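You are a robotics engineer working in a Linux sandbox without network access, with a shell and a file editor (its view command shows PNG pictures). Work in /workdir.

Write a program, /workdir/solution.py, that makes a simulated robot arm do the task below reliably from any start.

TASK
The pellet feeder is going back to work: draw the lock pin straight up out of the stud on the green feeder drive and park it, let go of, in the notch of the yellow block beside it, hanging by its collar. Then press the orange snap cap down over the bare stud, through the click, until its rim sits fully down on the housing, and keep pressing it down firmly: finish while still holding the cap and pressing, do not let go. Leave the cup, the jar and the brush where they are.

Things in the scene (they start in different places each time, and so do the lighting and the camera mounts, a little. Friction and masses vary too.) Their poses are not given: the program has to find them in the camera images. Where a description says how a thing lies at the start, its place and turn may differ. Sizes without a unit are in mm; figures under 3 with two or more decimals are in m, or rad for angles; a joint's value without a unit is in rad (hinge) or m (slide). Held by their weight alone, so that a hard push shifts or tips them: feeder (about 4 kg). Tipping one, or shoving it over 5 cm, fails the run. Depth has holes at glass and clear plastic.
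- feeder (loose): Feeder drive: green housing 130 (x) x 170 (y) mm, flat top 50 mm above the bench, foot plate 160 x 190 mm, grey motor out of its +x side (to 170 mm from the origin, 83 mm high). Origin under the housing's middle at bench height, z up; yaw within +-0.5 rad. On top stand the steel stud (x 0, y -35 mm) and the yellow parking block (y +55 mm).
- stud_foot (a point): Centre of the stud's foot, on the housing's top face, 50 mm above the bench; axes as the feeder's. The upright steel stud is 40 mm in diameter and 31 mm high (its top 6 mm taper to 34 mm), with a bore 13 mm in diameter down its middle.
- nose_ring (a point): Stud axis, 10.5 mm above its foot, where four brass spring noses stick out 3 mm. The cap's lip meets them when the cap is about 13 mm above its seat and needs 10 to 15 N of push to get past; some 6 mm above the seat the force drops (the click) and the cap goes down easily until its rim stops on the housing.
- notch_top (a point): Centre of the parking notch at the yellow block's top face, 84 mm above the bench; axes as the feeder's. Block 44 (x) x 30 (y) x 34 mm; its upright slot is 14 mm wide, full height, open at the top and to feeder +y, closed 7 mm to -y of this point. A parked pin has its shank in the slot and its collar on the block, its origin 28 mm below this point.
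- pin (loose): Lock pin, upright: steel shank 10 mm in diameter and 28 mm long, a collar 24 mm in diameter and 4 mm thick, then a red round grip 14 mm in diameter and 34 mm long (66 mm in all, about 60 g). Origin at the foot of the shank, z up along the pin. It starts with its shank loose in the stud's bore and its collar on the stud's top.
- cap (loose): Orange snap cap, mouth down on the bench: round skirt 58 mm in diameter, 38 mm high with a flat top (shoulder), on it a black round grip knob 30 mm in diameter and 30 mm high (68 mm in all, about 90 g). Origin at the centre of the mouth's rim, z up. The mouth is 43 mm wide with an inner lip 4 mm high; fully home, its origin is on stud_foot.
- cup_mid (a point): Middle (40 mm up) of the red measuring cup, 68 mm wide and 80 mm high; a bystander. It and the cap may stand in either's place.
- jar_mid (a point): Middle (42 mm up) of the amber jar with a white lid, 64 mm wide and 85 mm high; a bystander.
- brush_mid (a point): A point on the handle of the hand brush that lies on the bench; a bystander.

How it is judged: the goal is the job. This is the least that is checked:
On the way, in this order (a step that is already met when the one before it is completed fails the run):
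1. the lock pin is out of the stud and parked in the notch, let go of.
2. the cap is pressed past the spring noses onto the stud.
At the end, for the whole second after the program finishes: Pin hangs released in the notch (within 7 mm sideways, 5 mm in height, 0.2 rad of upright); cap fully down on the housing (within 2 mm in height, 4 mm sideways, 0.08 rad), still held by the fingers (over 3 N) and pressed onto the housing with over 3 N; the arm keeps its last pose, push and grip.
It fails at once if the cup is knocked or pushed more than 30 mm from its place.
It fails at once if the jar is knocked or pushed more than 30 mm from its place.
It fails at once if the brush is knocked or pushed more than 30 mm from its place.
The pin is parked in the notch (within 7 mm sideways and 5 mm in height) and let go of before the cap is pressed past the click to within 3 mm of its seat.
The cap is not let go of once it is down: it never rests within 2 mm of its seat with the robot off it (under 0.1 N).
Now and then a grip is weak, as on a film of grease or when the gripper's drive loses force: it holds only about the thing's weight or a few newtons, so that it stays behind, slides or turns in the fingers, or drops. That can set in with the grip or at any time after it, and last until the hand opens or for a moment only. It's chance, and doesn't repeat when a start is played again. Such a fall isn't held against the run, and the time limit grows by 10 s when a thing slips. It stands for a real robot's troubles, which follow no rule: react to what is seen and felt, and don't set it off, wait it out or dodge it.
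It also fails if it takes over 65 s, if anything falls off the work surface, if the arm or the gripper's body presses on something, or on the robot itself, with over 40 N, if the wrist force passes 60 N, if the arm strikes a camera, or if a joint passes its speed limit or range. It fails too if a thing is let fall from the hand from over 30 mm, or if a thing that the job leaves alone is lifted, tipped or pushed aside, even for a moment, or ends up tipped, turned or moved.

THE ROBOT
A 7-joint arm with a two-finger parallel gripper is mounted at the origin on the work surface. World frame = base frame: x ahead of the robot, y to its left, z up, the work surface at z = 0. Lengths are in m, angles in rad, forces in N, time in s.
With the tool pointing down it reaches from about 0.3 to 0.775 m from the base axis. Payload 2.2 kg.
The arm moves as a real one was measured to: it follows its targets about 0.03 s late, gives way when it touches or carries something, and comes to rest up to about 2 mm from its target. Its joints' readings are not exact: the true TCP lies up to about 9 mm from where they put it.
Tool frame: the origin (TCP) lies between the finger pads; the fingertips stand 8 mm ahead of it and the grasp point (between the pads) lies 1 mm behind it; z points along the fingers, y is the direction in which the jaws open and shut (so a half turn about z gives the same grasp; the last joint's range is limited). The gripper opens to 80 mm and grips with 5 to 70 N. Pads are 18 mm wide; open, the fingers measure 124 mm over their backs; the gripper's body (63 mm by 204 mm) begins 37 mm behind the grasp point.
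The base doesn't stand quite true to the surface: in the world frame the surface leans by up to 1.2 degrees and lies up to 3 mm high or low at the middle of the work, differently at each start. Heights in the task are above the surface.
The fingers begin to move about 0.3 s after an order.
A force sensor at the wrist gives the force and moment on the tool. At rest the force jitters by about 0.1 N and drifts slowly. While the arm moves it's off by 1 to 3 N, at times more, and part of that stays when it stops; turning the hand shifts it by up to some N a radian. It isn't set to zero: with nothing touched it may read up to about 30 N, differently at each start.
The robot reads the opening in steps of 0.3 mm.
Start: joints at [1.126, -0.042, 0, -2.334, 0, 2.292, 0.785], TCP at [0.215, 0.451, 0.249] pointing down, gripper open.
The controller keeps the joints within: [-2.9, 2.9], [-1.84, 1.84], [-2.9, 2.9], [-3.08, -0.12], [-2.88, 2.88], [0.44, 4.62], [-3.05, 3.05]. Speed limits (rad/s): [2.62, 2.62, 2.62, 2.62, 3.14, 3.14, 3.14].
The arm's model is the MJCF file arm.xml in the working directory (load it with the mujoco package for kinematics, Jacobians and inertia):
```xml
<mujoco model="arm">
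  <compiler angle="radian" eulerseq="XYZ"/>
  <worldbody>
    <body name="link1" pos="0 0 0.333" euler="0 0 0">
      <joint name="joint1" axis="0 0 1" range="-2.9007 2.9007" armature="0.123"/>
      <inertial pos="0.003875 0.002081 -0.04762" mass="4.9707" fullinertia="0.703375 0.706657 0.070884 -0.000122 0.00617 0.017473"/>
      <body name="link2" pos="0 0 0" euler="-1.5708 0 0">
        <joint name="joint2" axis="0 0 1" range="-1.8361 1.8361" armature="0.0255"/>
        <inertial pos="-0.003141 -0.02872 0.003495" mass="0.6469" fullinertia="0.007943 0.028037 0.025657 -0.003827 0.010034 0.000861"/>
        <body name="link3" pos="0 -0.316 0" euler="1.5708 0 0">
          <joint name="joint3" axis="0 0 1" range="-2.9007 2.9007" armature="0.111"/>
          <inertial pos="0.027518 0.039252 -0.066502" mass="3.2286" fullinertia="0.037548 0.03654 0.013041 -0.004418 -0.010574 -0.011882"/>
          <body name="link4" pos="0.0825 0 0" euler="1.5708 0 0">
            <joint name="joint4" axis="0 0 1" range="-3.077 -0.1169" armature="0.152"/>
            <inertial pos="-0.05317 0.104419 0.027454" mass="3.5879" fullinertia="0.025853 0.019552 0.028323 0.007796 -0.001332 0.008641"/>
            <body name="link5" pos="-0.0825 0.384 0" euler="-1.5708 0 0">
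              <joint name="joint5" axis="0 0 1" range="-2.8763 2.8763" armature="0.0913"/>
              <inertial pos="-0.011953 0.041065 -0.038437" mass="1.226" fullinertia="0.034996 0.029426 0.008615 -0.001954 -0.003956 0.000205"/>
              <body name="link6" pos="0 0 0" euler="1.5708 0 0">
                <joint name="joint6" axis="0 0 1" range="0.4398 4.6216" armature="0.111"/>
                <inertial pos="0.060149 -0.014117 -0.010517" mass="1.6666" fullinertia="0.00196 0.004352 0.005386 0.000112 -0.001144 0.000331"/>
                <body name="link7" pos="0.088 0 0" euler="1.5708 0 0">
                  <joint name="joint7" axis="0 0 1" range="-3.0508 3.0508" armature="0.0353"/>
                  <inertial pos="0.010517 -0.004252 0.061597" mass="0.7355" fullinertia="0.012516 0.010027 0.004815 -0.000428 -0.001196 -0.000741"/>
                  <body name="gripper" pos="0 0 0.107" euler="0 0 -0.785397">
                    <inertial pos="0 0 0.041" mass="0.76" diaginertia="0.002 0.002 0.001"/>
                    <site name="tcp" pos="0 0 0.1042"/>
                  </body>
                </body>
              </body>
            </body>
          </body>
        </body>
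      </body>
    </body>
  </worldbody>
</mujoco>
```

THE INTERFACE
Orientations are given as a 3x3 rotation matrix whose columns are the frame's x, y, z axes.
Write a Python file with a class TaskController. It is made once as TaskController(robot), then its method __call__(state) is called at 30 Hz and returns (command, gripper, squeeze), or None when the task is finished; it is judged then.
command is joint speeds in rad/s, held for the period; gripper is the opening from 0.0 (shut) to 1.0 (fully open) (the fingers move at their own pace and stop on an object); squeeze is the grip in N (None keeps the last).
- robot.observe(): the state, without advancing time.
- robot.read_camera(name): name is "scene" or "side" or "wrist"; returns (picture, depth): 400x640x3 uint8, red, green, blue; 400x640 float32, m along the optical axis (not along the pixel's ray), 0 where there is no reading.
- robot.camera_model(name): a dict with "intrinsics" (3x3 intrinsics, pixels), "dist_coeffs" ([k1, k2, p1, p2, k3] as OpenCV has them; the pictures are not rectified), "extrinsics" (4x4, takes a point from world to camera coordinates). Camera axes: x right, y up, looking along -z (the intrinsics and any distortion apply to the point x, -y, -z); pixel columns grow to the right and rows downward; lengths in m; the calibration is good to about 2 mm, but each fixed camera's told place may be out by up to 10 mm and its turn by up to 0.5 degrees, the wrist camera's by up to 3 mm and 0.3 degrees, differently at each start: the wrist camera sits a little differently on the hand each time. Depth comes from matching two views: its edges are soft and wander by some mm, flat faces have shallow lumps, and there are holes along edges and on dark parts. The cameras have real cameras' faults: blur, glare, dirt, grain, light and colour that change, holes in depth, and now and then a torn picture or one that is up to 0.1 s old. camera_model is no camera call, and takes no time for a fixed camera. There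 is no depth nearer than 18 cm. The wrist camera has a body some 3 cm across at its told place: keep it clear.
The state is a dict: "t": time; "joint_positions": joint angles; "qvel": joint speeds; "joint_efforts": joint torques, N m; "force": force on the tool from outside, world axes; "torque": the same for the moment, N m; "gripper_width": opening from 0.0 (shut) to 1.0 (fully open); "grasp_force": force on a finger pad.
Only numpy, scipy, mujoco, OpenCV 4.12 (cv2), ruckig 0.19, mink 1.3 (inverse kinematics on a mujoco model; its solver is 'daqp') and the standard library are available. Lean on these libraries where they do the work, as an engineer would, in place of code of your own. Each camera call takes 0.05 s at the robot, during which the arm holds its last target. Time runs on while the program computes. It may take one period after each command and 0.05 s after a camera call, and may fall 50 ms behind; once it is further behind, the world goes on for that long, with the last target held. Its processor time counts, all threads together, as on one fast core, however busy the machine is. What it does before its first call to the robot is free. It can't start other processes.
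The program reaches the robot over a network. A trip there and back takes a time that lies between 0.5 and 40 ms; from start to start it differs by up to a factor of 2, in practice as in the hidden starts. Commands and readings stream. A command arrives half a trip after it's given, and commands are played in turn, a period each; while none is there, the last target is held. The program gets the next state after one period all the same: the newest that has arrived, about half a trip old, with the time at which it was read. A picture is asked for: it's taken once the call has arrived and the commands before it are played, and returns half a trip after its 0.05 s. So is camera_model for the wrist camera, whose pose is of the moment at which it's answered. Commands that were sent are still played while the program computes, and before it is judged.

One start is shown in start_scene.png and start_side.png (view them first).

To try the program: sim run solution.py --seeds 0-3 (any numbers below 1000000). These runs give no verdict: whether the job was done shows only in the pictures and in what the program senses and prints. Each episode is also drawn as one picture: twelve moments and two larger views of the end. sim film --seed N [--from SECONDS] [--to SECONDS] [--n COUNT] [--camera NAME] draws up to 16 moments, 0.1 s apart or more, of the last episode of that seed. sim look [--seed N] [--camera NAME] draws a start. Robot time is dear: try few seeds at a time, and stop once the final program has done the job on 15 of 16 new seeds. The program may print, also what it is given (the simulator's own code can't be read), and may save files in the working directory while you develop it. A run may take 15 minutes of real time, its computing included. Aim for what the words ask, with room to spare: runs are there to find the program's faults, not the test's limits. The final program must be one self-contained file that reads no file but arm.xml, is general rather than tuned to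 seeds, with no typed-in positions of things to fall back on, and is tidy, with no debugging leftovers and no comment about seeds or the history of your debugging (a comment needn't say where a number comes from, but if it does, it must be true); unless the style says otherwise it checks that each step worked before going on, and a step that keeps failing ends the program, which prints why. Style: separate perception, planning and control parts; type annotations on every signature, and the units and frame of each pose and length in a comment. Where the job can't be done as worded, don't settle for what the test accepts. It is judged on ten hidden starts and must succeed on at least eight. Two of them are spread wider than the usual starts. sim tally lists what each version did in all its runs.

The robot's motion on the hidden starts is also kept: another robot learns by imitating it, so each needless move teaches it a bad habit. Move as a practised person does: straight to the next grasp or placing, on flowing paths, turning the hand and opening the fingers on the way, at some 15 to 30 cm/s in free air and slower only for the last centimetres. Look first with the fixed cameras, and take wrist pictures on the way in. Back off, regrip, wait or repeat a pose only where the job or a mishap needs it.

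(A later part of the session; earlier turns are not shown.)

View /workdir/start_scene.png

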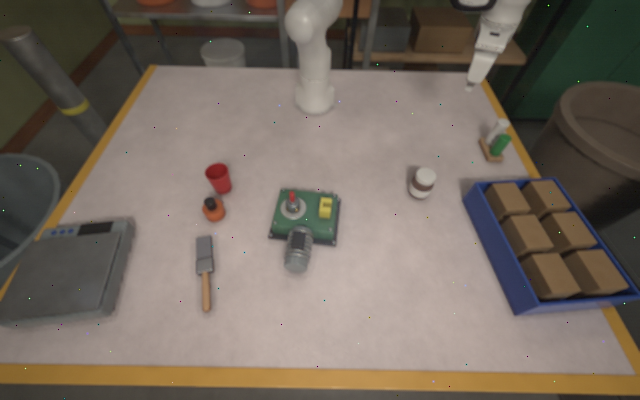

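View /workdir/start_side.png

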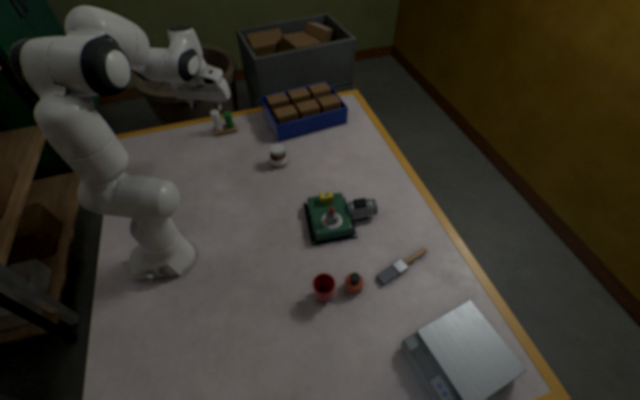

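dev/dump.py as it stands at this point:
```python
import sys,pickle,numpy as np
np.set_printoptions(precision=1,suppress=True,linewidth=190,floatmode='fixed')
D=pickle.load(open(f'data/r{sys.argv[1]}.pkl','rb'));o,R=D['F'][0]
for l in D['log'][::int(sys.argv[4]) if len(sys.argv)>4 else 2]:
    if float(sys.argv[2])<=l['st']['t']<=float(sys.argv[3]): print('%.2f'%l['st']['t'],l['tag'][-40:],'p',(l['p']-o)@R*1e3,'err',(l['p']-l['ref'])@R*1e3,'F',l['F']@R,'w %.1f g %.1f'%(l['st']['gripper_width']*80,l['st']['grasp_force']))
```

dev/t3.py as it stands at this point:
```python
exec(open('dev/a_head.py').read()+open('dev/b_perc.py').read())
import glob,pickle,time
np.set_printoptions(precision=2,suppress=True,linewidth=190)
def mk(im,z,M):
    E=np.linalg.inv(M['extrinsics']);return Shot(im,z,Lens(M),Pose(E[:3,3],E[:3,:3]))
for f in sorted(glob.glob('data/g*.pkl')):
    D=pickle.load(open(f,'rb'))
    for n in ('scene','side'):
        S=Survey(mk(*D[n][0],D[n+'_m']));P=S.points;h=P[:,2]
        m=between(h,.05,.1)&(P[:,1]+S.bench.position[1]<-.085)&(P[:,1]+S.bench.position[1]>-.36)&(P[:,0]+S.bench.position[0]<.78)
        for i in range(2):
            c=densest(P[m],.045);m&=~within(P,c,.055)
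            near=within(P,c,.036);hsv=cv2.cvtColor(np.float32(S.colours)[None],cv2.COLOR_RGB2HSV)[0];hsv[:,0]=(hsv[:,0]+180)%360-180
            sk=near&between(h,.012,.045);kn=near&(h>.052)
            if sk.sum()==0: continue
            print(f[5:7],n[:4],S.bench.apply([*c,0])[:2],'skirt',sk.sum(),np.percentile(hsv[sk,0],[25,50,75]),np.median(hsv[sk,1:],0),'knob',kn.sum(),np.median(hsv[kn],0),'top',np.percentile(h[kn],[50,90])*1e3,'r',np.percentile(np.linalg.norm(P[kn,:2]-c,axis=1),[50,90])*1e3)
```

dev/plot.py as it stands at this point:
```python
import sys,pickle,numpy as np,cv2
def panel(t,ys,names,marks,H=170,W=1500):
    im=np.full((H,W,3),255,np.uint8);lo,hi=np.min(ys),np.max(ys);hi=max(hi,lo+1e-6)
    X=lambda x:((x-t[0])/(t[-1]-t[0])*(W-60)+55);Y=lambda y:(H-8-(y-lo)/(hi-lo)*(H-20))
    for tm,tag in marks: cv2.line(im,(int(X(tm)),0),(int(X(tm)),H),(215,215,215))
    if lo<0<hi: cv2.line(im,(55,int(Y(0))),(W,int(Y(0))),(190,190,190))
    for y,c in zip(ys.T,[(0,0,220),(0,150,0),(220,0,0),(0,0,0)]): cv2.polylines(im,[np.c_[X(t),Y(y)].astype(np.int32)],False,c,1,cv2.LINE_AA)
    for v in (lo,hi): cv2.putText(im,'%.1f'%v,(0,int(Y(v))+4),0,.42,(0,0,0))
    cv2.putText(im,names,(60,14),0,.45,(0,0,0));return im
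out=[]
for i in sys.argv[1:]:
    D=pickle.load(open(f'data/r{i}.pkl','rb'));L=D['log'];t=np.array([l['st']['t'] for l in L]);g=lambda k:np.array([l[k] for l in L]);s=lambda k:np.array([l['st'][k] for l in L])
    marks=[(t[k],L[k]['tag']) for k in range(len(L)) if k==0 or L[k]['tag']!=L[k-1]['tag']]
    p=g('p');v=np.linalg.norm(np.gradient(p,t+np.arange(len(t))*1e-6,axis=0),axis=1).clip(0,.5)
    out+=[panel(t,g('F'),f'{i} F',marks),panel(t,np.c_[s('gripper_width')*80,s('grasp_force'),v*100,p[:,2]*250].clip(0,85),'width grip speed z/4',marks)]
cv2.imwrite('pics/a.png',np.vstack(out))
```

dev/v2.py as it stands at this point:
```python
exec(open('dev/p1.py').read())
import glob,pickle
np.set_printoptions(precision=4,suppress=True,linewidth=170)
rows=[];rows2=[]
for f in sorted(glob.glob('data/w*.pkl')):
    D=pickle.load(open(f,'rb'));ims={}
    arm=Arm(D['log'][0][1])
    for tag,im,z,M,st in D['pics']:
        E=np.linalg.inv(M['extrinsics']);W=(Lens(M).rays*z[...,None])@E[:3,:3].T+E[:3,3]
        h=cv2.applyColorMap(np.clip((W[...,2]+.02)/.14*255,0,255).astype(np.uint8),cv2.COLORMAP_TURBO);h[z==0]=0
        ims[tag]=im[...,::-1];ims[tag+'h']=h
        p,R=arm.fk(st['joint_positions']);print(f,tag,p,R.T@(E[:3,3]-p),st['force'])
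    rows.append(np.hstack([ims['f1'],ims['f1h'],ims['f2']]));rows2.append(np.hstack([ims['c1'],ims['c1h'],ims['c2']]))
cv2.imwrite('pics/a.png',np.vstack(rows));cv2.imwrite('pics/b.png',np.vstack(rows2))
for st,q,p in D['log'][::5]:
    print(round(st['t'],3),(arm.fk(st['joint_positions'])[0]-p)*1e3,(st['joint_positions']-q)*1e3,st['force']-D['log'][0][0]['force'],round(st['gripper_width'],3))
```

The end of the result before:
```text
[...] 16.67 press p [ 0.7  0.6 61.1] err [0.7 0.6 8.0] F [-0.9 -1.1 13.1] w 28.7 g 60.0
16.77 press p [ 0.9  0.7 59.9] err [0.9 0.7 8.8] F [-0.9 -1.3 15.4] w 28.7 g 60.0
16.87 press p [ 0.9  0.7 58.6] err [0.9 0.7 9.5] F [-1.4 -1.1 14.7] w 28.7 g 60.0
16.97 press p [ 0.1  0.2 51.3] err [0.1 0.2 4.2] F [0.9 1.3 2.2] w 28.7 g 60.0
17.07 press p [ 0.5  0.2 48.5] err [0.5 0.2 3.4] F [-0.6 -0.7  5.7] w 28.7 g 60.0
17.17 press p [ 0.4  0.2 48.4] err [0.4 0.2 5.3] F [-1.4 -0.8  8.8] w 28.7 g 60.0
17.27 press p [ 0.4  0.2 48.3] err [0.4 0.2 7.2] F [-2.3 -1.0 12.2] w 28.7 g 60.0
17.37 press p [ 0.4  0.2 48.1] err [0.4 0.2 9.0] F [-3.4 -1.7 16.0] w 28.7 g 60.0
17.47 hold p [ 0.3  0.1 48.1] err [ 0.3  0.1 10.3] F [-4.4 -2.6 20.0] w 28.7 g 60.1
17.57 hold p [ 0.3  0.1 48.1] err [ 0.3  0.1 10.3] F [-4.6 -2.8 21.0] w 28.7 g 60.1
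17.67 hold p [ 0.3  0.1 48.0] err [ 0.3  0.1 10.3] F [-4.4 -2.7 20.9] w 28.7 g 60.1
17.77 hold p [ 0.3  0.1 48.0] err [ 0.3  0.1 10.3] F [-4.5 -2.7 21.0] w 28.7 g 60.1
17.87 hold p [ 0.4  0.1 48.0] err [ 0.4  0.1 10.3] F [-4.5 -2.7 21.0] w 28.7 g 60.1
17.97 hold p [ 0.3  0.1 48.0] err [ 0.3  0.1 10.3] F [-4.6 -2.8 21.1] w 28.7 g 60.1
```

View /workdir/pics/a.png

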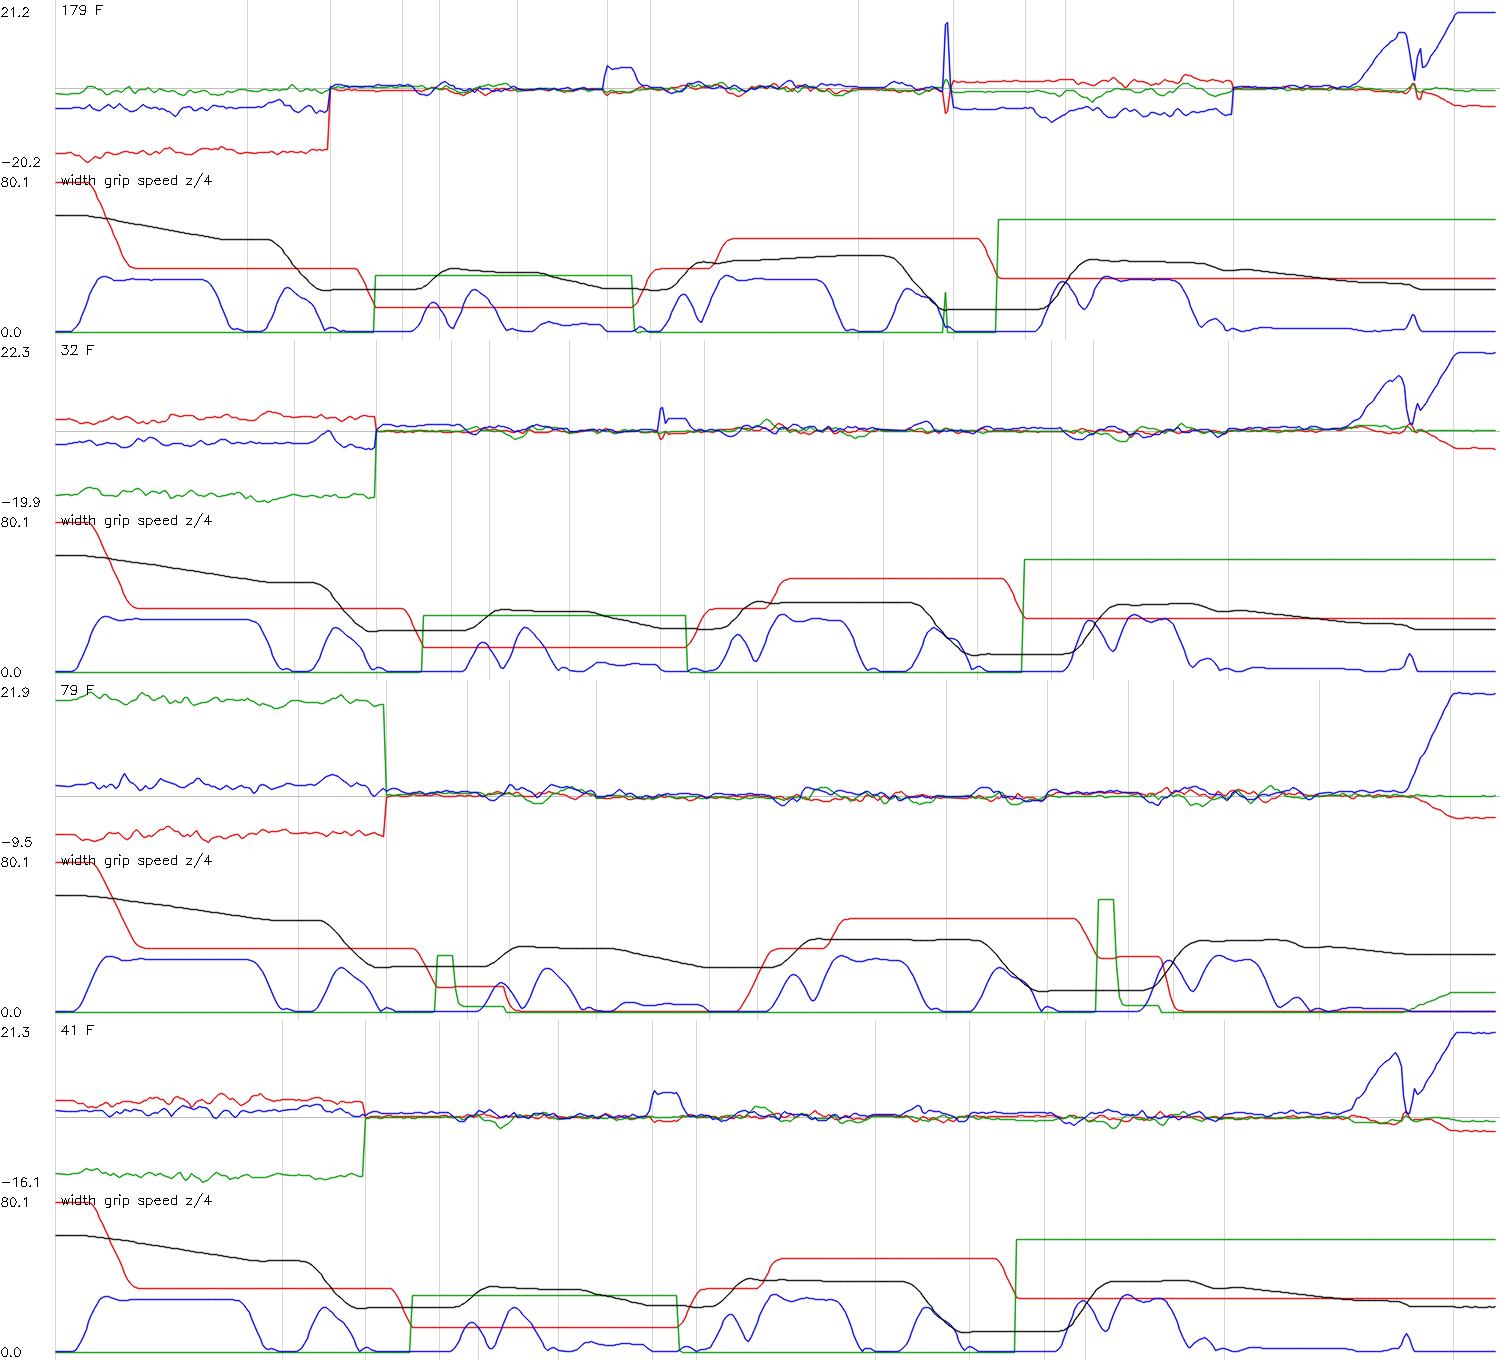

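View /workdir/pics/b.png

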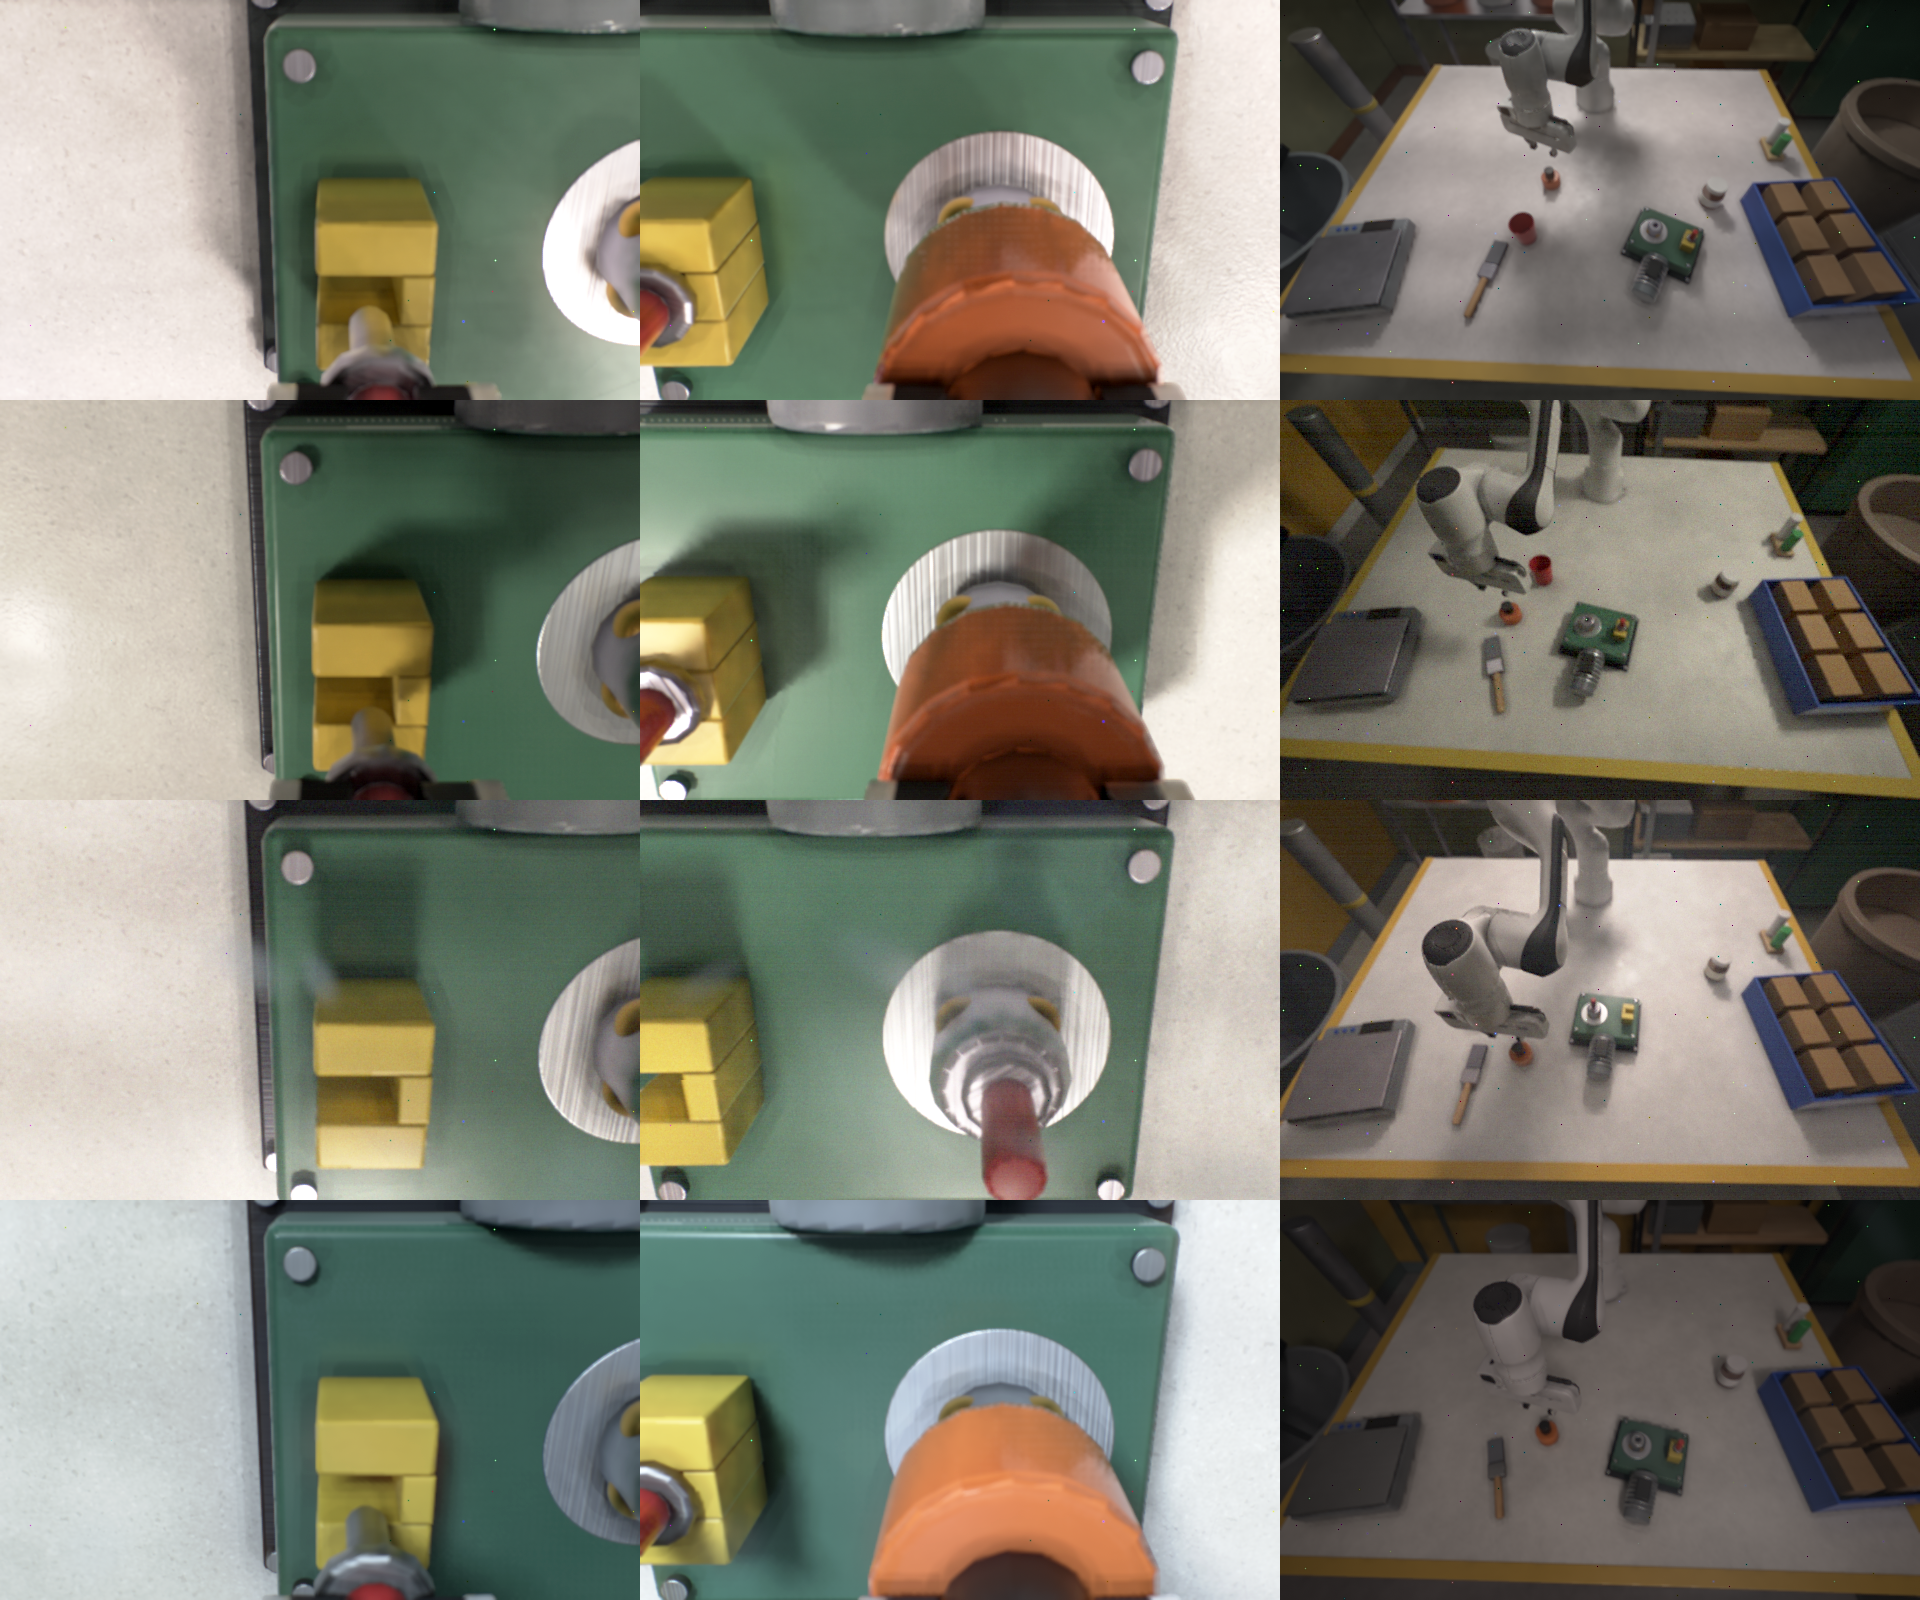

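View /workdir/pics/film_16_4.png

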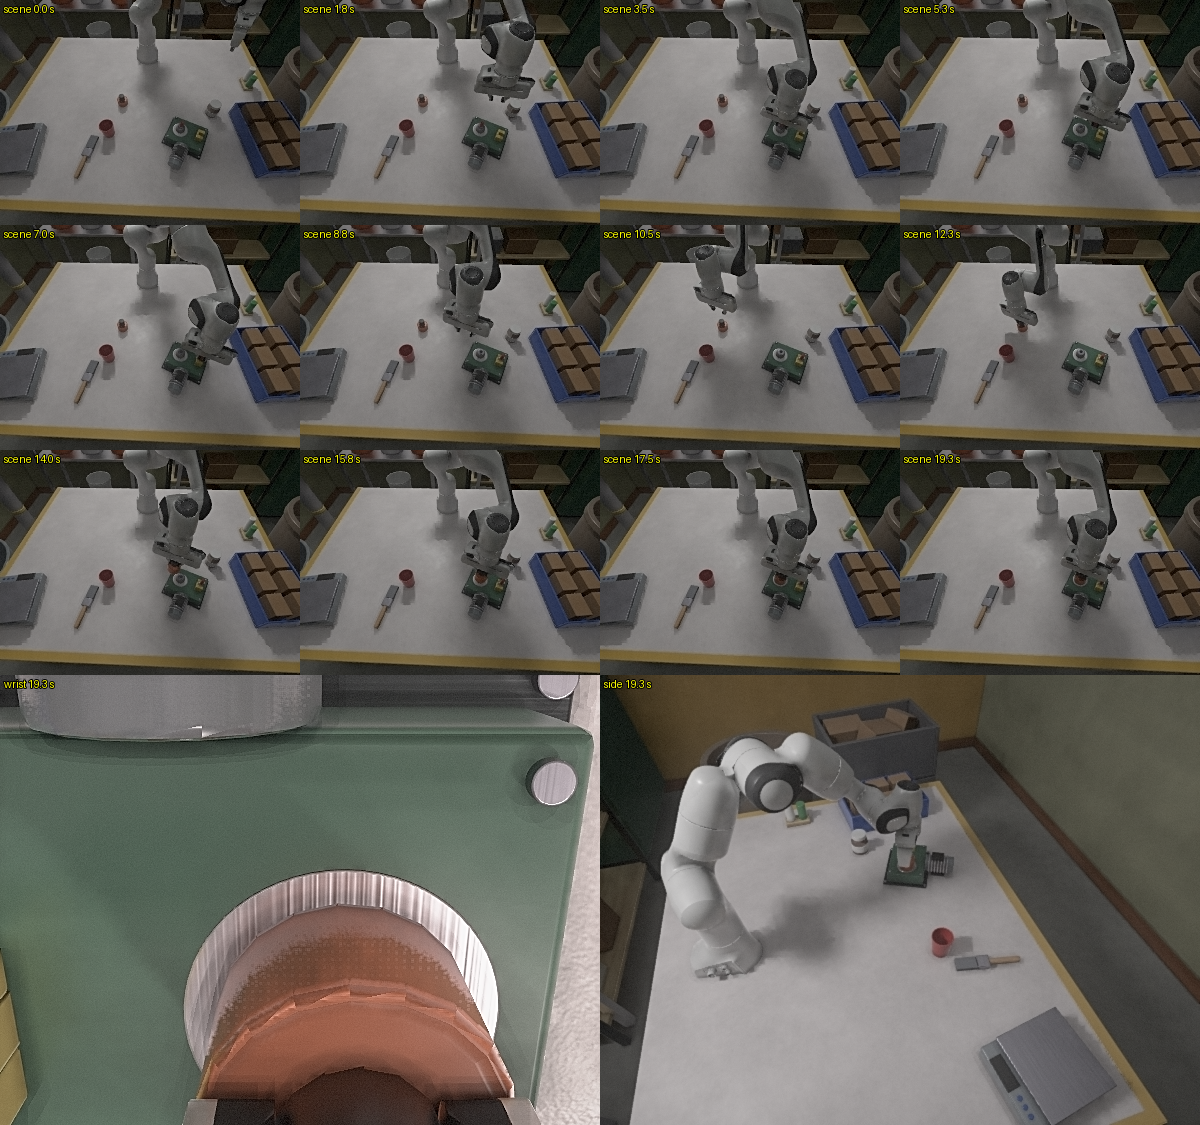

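```bash
cd /workdir; python dev/dump.py 79 4.2 5.3 1; python dev/dump.py 79 11.6 12.7 1;  python dev/dump.py 179 10.9 11.5 1; for i in 32 41; do python dev/dump.py $i 16 20 12; done
```

```text
4.22 close p [ 1.2  0.1 47.8] err [ 1.0 -0.0 -0.2] F [0.4 0.7 0.9] w 15.0 g 0.1
4.26 close p [ 1.2  0.2 47.8] err [ 1.0  0.1 -0.2] F [0.2 1.0 1.0] w 13.1 g 30.0
4.29 close p [ 1.2  0.3 47.8] err [ 1.0  0.2 -0.2] F [0.0 1.0 1.0] w 13.1 g 30.0
4.33 close p [ 1.2  0.3 47.8] err [ 1.0  0.2 -0.2] F [-0.1  0.6  1.1] w 13.1 g 30.0
4.36 close p [ 1.2  0.3 47.8] err [ 1.0  0.2 -0.2] F [-0.1  0.7  1.2] w 13.1 g 30.0
4.39 close p [ 1.2  0.3 47.8] err [ 1.0  0.2 -0.2] F [-0.1  0.8  1.1] w 13.1 g 30.0
4.42 close p [ 1.2  0.3 47.8] err [ 1.0  0.2 -0.2] F [-0.2  0.7  1.0] w 13.1 g 30.0
4.46 close p [ 1.2  0.3 47.8] err [ 1.0  0.2 -0.2] F [-0.0  0.6  0.9] w 13.4 g 12.6
4.49 close p [ 1.2  0.3 47.8] err [ 1.0  0.2 -0.2] F [0.1 0.7 0.8] w 13.7 g 4.6
4.53 close p [ 1.2  0.3 47.8] err [ 1.0  0.2 -0.2] F [0.1 0.7 1.0] w 13.7 g 3.3
4.56 close p [ 1.2  0.3 47.8] err [ 1.0  0.2 -0.2] F [-0.0  0.6  1.1] w 13.7 g 3.0
4.59 lift p [ 1.2  0.3 47.8] err [ 1.0  0.2 -0.2] F [0.0 0.7 1.0] w 13.7 g 3.0
4.62 lift p [ 1.2  0.3 47.8] err [ 1.0  0.2 -0.4] F [0.2 0.7 1.0] w 13.7 g 3.0
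4.66 lift p [ 1.2  0.3 47.8] err [ 1.0  0.2 -1.0] F [-0.0  0.8  0.8] w 13.7 g 3.0
4.69 lift p [ 1.2  0.3 47.9] err [ 1.0  0.2 -2.1] F [-0.1  0.9  0.8] w 13.7 g 3.0
4.72 lift p [ 1.2  0.3 48.0] err [ 1.1  0.2 -3.9] F [0.0 0.8 0.5] w 13.7 g 3.0
4.76 lift p [ 1.3  0.3 48.4] err [ 1.1  0.2 -6.1] F [0.0 0.6 0.1] w 13.7 g 3.0
4.79 lift p [ 1.4  0.3 49.5] err [ 1.2  0.2 -8.3] F [0.3 0.4 0.0] w 13.7 g 3.0
4.83 lift p [ 1.5  0.4 51.4] err [  1.3   0.2 -10.1] F [ 0.4  0.7 -0.5] w 13.7 g 3.0
4.86 lift p [ 1.7  0.4 54.4] err [  1.5   0.3 -11.0] F [ 0.4  0.7 -0.8] w 13.7 g 3.0
4.89 lift p [ 1.8  0.4 58.4] err [  1.6   0.3 -11.0] F [ 0.7  0.6 -0.8] w 13.7 g 3.0
4.92 lift p [ 1.8  0.5 63.1] err [  1.6   0.4 -10.3] F [ 1.1  0.7 -0.4] w 13.7 g 3.0
4.96 lift p [ 1.8  0.5 68.3] err [ 1.6  0.4 -9.1] F [0.8 0.7 0.2] w 13.7 g 3.0
4.99 lift p [ 1.6  0.5 73.5] err [ 1.5  0.4 -7.5] F [0.6 0.5 0.6] w 13.4 g 2.9
5.03 lift p [ 1.5  0.5 78.4] err [ 1.3  0.4 -5.9] F [0.5 0.8 1.5] w 8.0 g 0.0
5.06 across p [ 1.2  0.5 82.9] err [ 1.0  0.4 -4.2] F [0.4 1.0 2.5] w 4.1 g 0.0
5.09 across p [ 1.0  0.5 86.6] err [ 0.8  0.2 -2.4] F [0.4 0.5 2.3] w 1.9 g 0.0
5.12 across p [ 0.8  0.5 89.4] err [ 0.6 -0.4 -0.7] F [0.7 0.1 1.6] w 1.0 g 0.0
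5.16 across p [ 0.7  0.5 91.3] err [ 0.5 -1.6  0.7] F [0.8 0.2 1.6] w 0.6 g 0.0
5.19 across p [ 0.6  0.6 92.3] err [ 0.4 -3.4  1.5] F [0.2 0.3 2.0] w 0.3 g 0.0
5.22 across p [ 0.6  1.1 92.5] err [ 0.4 -5.7  1.7] F [-0.0 -0.3  1.7] w 0.3 g 0.0
5.26 across p [ 0.4  2.2 92.1] err [ 0.2 -8.3  1.6] F [ 0.0 -0.7  1.3] w 0.3 g 0.0
5.29 across p [ 0.1  4.3 91.5] err [ -0.1 -10.9   1.2] F [ 0.2 -1.0  1.1] w 0.3 g 0.0
11.61 close p [ 134.0 -171.7    1.5] err [ 0.6  0.5 -0.1] F [0.9 0.4 1.1] w 29.0 g 60.0
11.64 close p [ 134.0 -171.7    1.4] err [ 0.6  0.5 -0.2] F [0.7 0.3 1.1] w 28.7 g 60.0
11.68 close p [ 134.0 -171.7    1.5] err [ 0.6  0.5 -0.2] F [ 0.7 -0.1  0.9] w 28.7 g 60.0
11.71 close p [ 134.0 -171.7    1.5] err [ 0.6  0.5 -0.2] F [0.8 0.0 1.1] w 28.7 g 60.0
11.74 close p [ 134.0 -171.7    1.5] err [ 0.6  0.5 -0.2] F [0.8 0.1 1.2] w 28.7 g 60.0
11.78 close p [ 134.0 -171.8    1.5] err [ 0.6  0.5 -0.1] F [0.7 0.1 1.1] w 28.7 g 60.0
11.81 close p [ 134.0 -171.7    1.5] err [ 0.6  0.5 -0.1] F [0.7 0.1 1.3] w 29.3 g 25.3
11.84 close p [ 134.0 -171.7    1.5] err [ 0.6  0.5 -0.1] F [0.7 0.1 1.1] w 29.7 g 8.0
11.88 close p [ 134.0 -171.7    1.5] err [ 0.6  0.5 -0.1] F [0.8 0.2 0.8] w 29.7 g 4.1
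11.91 close p [ 134.0 -171.7    1.5] err [ 0.6  0.5 -0.1] F [0.8 0.2 0.8] w 29.7 g 3.5
11.94 lift p [ 134.0 -171.7    1.5] err [ 0.6  0.5 -0.2] F [0.7 0.1 0.9] w 29.7 g 3.4
11.97 lift p [ 134.0 -171.7    1.5] err [ 0.6  0.5 -0.4] F [0.5 0.3 0.9] w 29.7 g 3.3
12.01 lift p [ 134.0 -171.8    1.5] err [ 0.6  0.5 -1.0] F [0.5 0.1 0.9] w 29.7 g 3.3
12.04 lift p [ 134.0 -171.7    1.5] err [ 0.6  0.5 -2.1] F [0.5 0.1 0.9] w 29.7 g 3.3
12.07 lift p [ 134.0 -171.7    1.5] err [ 0.7  0.5 -3.9] F [0.6 0.0 0.5] w 29.7 g 3.3
12.11 lift p [ 134.1 -171.8    1.9] err [ 0.8  0.5 -6.3] F [ 0.4 -0.1 -0.2] w 29.7 g 3.3
12.14 lift p [ 134.4 -171.8    3.0] err [ 1.0  0.5 -9.1] F [ 0.4  0.0 -0.9] w 29.7 g 3.3
12.18 lift p [ 134.7 -171.9    5.0] err [  1.3   0.4 -11.9] F [ 0.6  0.2 -1.2] w 29.7 g 3.3
12.21 lift p [ 135.0 -171.9    8.2] err [  1.7   0.4 -14.4] F [ 0.5  0.5 -1.2] w 29.7 g 3.3
12.24 lift p [ 135.4 -172.0   12.9] err [  2.1   0.4 -16.3] F [ 0.5  0.2 -1.6] w 29.7 g 3.3
12.28 lift p [ 135.8 -172.0   19.0] err [  2.5   0.3 -17.3] F [ 0.9 -0.4 -1.8] w 29.7 g 3.3
12.31 lift p [ 136.0 -172.1   26.4] err [  2.7   0.3 -17.5] F [ 1.0  0.1 -0.8] w 28.1 g 0.0
12.34 lift p [ 136.2 -172.2   34.8] err [  2.9   0.2 -16.9] F [ 1.7  0.1 -0.1] w 21.7 g 0.0
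12.38 lift p [ 136.2 -172.2   43.9] err [  2.9   0.3 -15.8] F [ 1.9  0.1 -0.1] w 15.0 g 0.0
12.41 lift p [ 136.1 -172.2   53.2] err [  2.8   0.2 -14.2] F [0.7 0.6 0.4] w 8.3 g 0.0
12.44 carry p [ 135.8 -172.2   62.3] err [  2.5   0.3 -12.5] F [0.7 0.2 1.2] w 4.1 g 0.0
12.47 carry p [ 135.5 -172.2   71.0] err [  2.4   0.1 -10.8] F [0.9 0.3 1.3] w 1.9 g 0.0
12.51 carry p [ 135.2 -172.3   78.9] err [ 2.4 -0.4 -9.2] F [0.9 0.5 1.1] w 1.0 g 0.0
12.54 carry p [ 134.8 -172.2   85.9] err [ 2.7 -1.2 -7.5] F [0.8 0.1 1.6] w 0.6 g 0.0
12.57 carry p [ 134.3 -172.1   92.1] err [ 3.4 -2.6 -5.7] F [ 0.5 -0.2  1.9] w 0.3 g 0.0
12.61 carry p [ 133.7 -171.7   97.2] err [ 4.5 -4.4 -4.0] F [ 1.2 -0.9  1.8] w 0.3 g 0.0
12.64 carry p [ 132.7 -170.8  101.2] err [ 5.9 -6.5 -2.4] F [ 1.7 -1.6  2.0] w 0.3 g 0.0
12.68 carry p [ 131.3 -169.1  104.2] err [ 7.4 -8.6 -0.9] F [ 1.2 -1.5  2.2] w 0.3 g 0.0
10.91 down p [ -48.7 -350.8   21.4] err [-0.4  0.9 11.4] F [-0.5 -0.6  0.4] w 50.1 g 0.0
10.94 down p [ -49.3 -351.1   15.4] err [-0.8  0.7  9.6] F [-0.2 -0.4  0.5] w 50.1 g 0.0
10.97 down p [ -49.8 -351.4    9.9] err [-1.0  0.6  7.0] F [0.0 0.3 0.3] w 50.1 g 0.0
11.01 down p [ -50.0 -351.6    5.0] err [-1.1  0.4  4.2] F [-0.5  0.2 -0.0] w 50.1 g 0.0
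11.04 down p [ -50.0 -351.8    1.0] err [-1.0  0.3  1.5] F [-0.9  0.0 -0.5] w 50.1 g 0.0
11.07 down p [ -49.8 -351.9   -1.9] err [-0.8  0.2 -0.6] F [-0.8  0.1 -0.7] w 50.1 g 0.0
11.11 down p [ -49.5 -351.9   -3.5] err [-0.4  0.2 -1.9] F [-7.5 -0.7 17.6] w 50.1 g 21.3
11.14 down p [ -48.8 -351.8   -2.9] err [ 0.3  0.3 -1.2] F [-7.1 -0.9 18.3] w 50.1 g 0.0
11.18 down p [ -48.2 -351.8   -2.2] err [ 0.9  0.4 -0.5] F [ 0.3 -0.3  0.9] w 50.1 g 0.0
11.21 close p [ -47.9 -351.7   -1.7] err [ 1.2  0.4 -0.1] F [ 2.7  0.0 -5.2] w 50.1 g 0.0
11.24 close p [ -47.9 -351.8   -1.6] err [1.2 0.4 0.0] F [ 2.2 -0.1 -5.3] w 50.1 g 0.0
11.28 close p [ -48.0 -351.8   -1.7] err [ 1.0  0.4 -0.0] F [ 1.9 -0.1 -5.4] w 50.1 g 0.0
11.31 close p [ -48.1 -351.8   -1.7] err [ 0.9  0.3 -0.1] F [ 2.2 -0.0 -5.6] w 50.1 g 0.0
11.34 close p [ -48.1 -351.8   -1.7] err [ 0.9  0.3 -0.1] F [ 2.3  0.0 -5.7] w 50.1 g 0.0
11.38 close p [ -48.2 -351.8   -1.7] err [ 0.9  0.3 -0.1] F [ 2.0  0.0 -5.6] w 50.1 g 0.0
11.41 close p [ -48.1 -351.8   -1.7] err [ 0.9  0.3 -0.1] F [ 2.0  0.1 -5.6] w 50.1 g 0.0
11.44 close p [ -48.1 -351.8   -1.7] err [ 0.9  0.4 -0.0] F [ 1.9  0.1 -5.6] w 50.1 g 0.0
11.47 close p [ -48.2 -351.8   -1.7] err [ 0.9  0.3 -0.1] F [ 2.0  0.2 -5.5] w 50.1 g 0.0
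16.05 press p [ 0.9  1.1 62.1] err [0.9 1.1 7.0] F [-0.6  1.5 12.0] w 28.7 g 60.0
16.45 press p [ 0.4  0.7 49.2] err [0.4 0.7 2.1] F [-0.4  0.0  5.8] w 28.7 g 60.0
16.85 press p [ 0.5  0.6 48.7] err [0.5 0.6 9.6] F [-3.9 -0.4 18.4] w 28.7 g 60.0
17.25 hold p [ 0.4  0.6 48.6] err [ 0.4  0.6 10.2] F [-5.2 -0.6 22.3] w 28.7 g 60.0
16.07 press p [ 0.9 -0.1 61.7] err [ 0.9 -0.1  8.6] F [-1.3 -1.4 14.3] w 28.7 g 60.0
16.48 press p [ 0.6 -0.1 49.0] err [ 0.6 -0.1  3.9] F [-0.3 -0.9  6.2] w 28.7 g 59.9
16.88 hold p [ 0.7  0.1 48.5] err [ 0.7  0.1 10.7] F [-3.3 -1.1 20.0] w 28.7 g 59.9
17.27 hold p [ 1.0  0.2 48.5] err [ 1.0  0.2 10.7] F [-3.3 -1.5 20.9] w 28.7 g 60.0
```

```bash
cd /workdir; cat > dev/lib.py <<'E'
exec(open('dev/a_head.py').read()+open('dev/b_perc.py').read()+open('dev/c_plan.py').read())
import glob,pickle,time,sys
np.set_printoptions(precision=1,suppress=True,linewidth=190)
_L={}
def load(i):
    D=pickle.load(open(f'data/r{i}.pkl','rb'))
    for n,m in D['models'].items():
        if n not in _L:_L[n]=Lens(m)
    for s in D['shots']: s['shot']=Shot(s['im'],s['z'],_L[s['n']],Pose(*s['cam']));s['tool']=Pose(*s['tool'])
    if D['F']: D['F']=Feeder(*[Pose(*x) for x in D['F']])
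    return D
E
cat > dev/t4.py <<'E'
exec(open('dev/lib.py').read())
for i in (179,32,79,41):
    D=load(i);w=[s for s in D['shots'] if s['n']=='wrist'];s=w[3];C=cylinder(.0283,0,SKIRT_HEIGHT)
    g=s['tool'].shifted(z=.0505)@TOOL_DOWN
    for off in ((0,0,0),(.003,.003,0),(0,0,.008)):
      g2=g.shifted(*off)
      for sp in ((.01,.01),(.005,.005,.01)):
        u,sh=fit_outline(s['shot'],WARM,lambda u:g2.shifted(*u).apply(C),sp,24);print(i,u*1e3+np.array(off[:len(u)])*1e3,round(sh,2),end=' | ')
      print()
    for s in D['shots']:
        if s['n']=='wrist':continue
        S=Survey(s['shot']);st=S.find_stud()
        if st is None: print('none');continue
        P=st.local(S.bench.apply(S.points));
        for nm,y in (('bore',0),('notch',.09)):
            m=within(P,np.array([0,y]),.02)&(P[:,2]>.045);print('   ',s['n'],nm,m.sum(),m.sum() and (np.median(P[m],0)*1e3-[0,y*1e3,0],P[m,2].max().round(3),np.median(tint(S.colours[m],RED)).round(2)),end='')
        print()
E
OMP_NUM_THREADS=1 python dev/t4.py
```

```text
179 [-1.6  0.1] 0.48 | 179 [ 1.2 -0.   7.1] 0.85 | 
179 [-1.6  0.1] 0.49 | 179 [1.4 0.  7.4] 0.83 | 
179 [1.6 0. ] 0.86 | 179 [1.3 0.  7.2] 0.89 | 
    scene bore 37 (array([ 3.8, -1.2, 56.7]), np.float64(0.069), np.float32(0.17))    scene notch 0 0
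    scene bore 0 0    scene notch 48 (array([ 3.2,  1.6, 58.7]), np.float64(0.072), np.float32(0.2))
    side bore 0 0    side notch 6 (array([ 4.8,  8.3, 51.3]), np.float64(0.063), np.float32(0.1))
32 [-1.8 -0.1] 0.7 | 32 [ 1.1 -0.5  6.7] 0.82 | 
32 [-1.8 -0.1] 0.7 | 32 [ 1.2 -0.5  6.8] 0.82 | 
32 [ 1.7 -0.4] 0.83 | 32 [ 1.2 -0.5  6.8] 0.82 | 
    scene bore 38 (array([ 3.2,  2.4, 55.3]), np.float64(0.07), np.float32(0.22))    scene notch 0 0
    scene bore 0 0    scene notch 44 (array([ 4.3,  1.9, 60.6]), np.float64(0.071), np.float32(0.18))
none
79 [2.2 3. ] 0.21 | 79 [ 0.9  2.5 -3.8] 0.14 | 
79 [1.6 4.5] 0.14 | 79 [ -2.2   3.  -11.9] 0.22 | 
79 [5.2 2.8] 0.22 | 79 [ 5.3  0.8 10. ] 0.13 | 
    scene bore 42 (array([ 3. ,  0.4, 56.2]), np.float64(0.069), np.float32(0.12))    scene notch 0 0
    scene bore 35 (array([ 3.4, -2.2, 55.1]), np.float64(0.07), np.float32(0.08))    scene notch 0 0
    side bore 5 (array([-0. , -5. , 48.8]), np.float64(0.056), np.float32(0.31))    side notch 0 0
41 [-1.3  1.2] 0.49 | 41 [1.8 1.1 7.8] 0.87 | 
41 [-1.2  1.2] 0.49 | 41 [1.9 1.1 7.9] 0.86 | 
41 [1.9 1.1] 0.86 | 41 [1.9 1.1 8. ] 0.86 | 
    scene bore 39 (array([ 3.5, -0.7, 55.5]), np.float64(0.068), np.float32(0.23))    scene notch 0 0
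    scene bore 0 0    scene notch 52 (array([-0.4, -0.8, 60.5]), np.float64(0.072), np.float32(0.23))
none
```

```bash
cd /workdir; cat > dev/t4.py <<'E'
exec(open('dev/lib.py').read())
ims=[]
for i in (179,32,41):
    D=load(i);w=[s for s in D['shots'] if s['n']=='wrist']
    for s,g in ((w[3],w[3]['tool'].shifted(z=.0505)@TOOL_DOWN),(w[2],None)):
        if g is None: g=locate_cap(s['shot'],w[2]['tool'].shifted(z=.15)@TOOL_DOWN)
        f=lambda u:g.shifted(*u[:2]).apply(np.vstack([cylinder(.029+u[2],0,0),cylinder(.029+u[3],.038,.038)]))
        u,sh=fit_outline(s['shot'],WARM,f,(.005,.005,.003,.003),24);print(i,u*1e3,sh)
        im=s['im'][...,::-1].copy()
        for p in s['shot'].project(g.shifted(*u[:2]).apply(cylinder(.029,0,.038))): cv2.circle(im,tuple(np.rint(p).astype(int).tolist()),1,(255,255,0),-1)
        ims.append(cv2.resize(im[140:,200:560],None,fx=1.7,fy=1.7))
cv2.imwrite('pics/a.png',np.vstack([np.hstack(ims[::2]),np.hstack(ims[1::2])]))
E
OMP_NUM_THREADS=1 python dev/t4.py
```

View /workdir/pics/a.png

```text
179 [-3.3 -0.7  0.9 -0.5] 0.7878787878787878
179 [ 0.2  0.1 -8.8 -0.9] 0.825
32 [-3.3 -0.9  1.   0.1] 0.8615384615384616
32 [-0.1 -0.1 -1.  -1.2] 0.7833333333333333
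41 [-3.2  0.6  1.1  1. ] 0.8615384615384616
41 [ 0.1 -0.  -1.  -1. ] 0.7916666666666666
```

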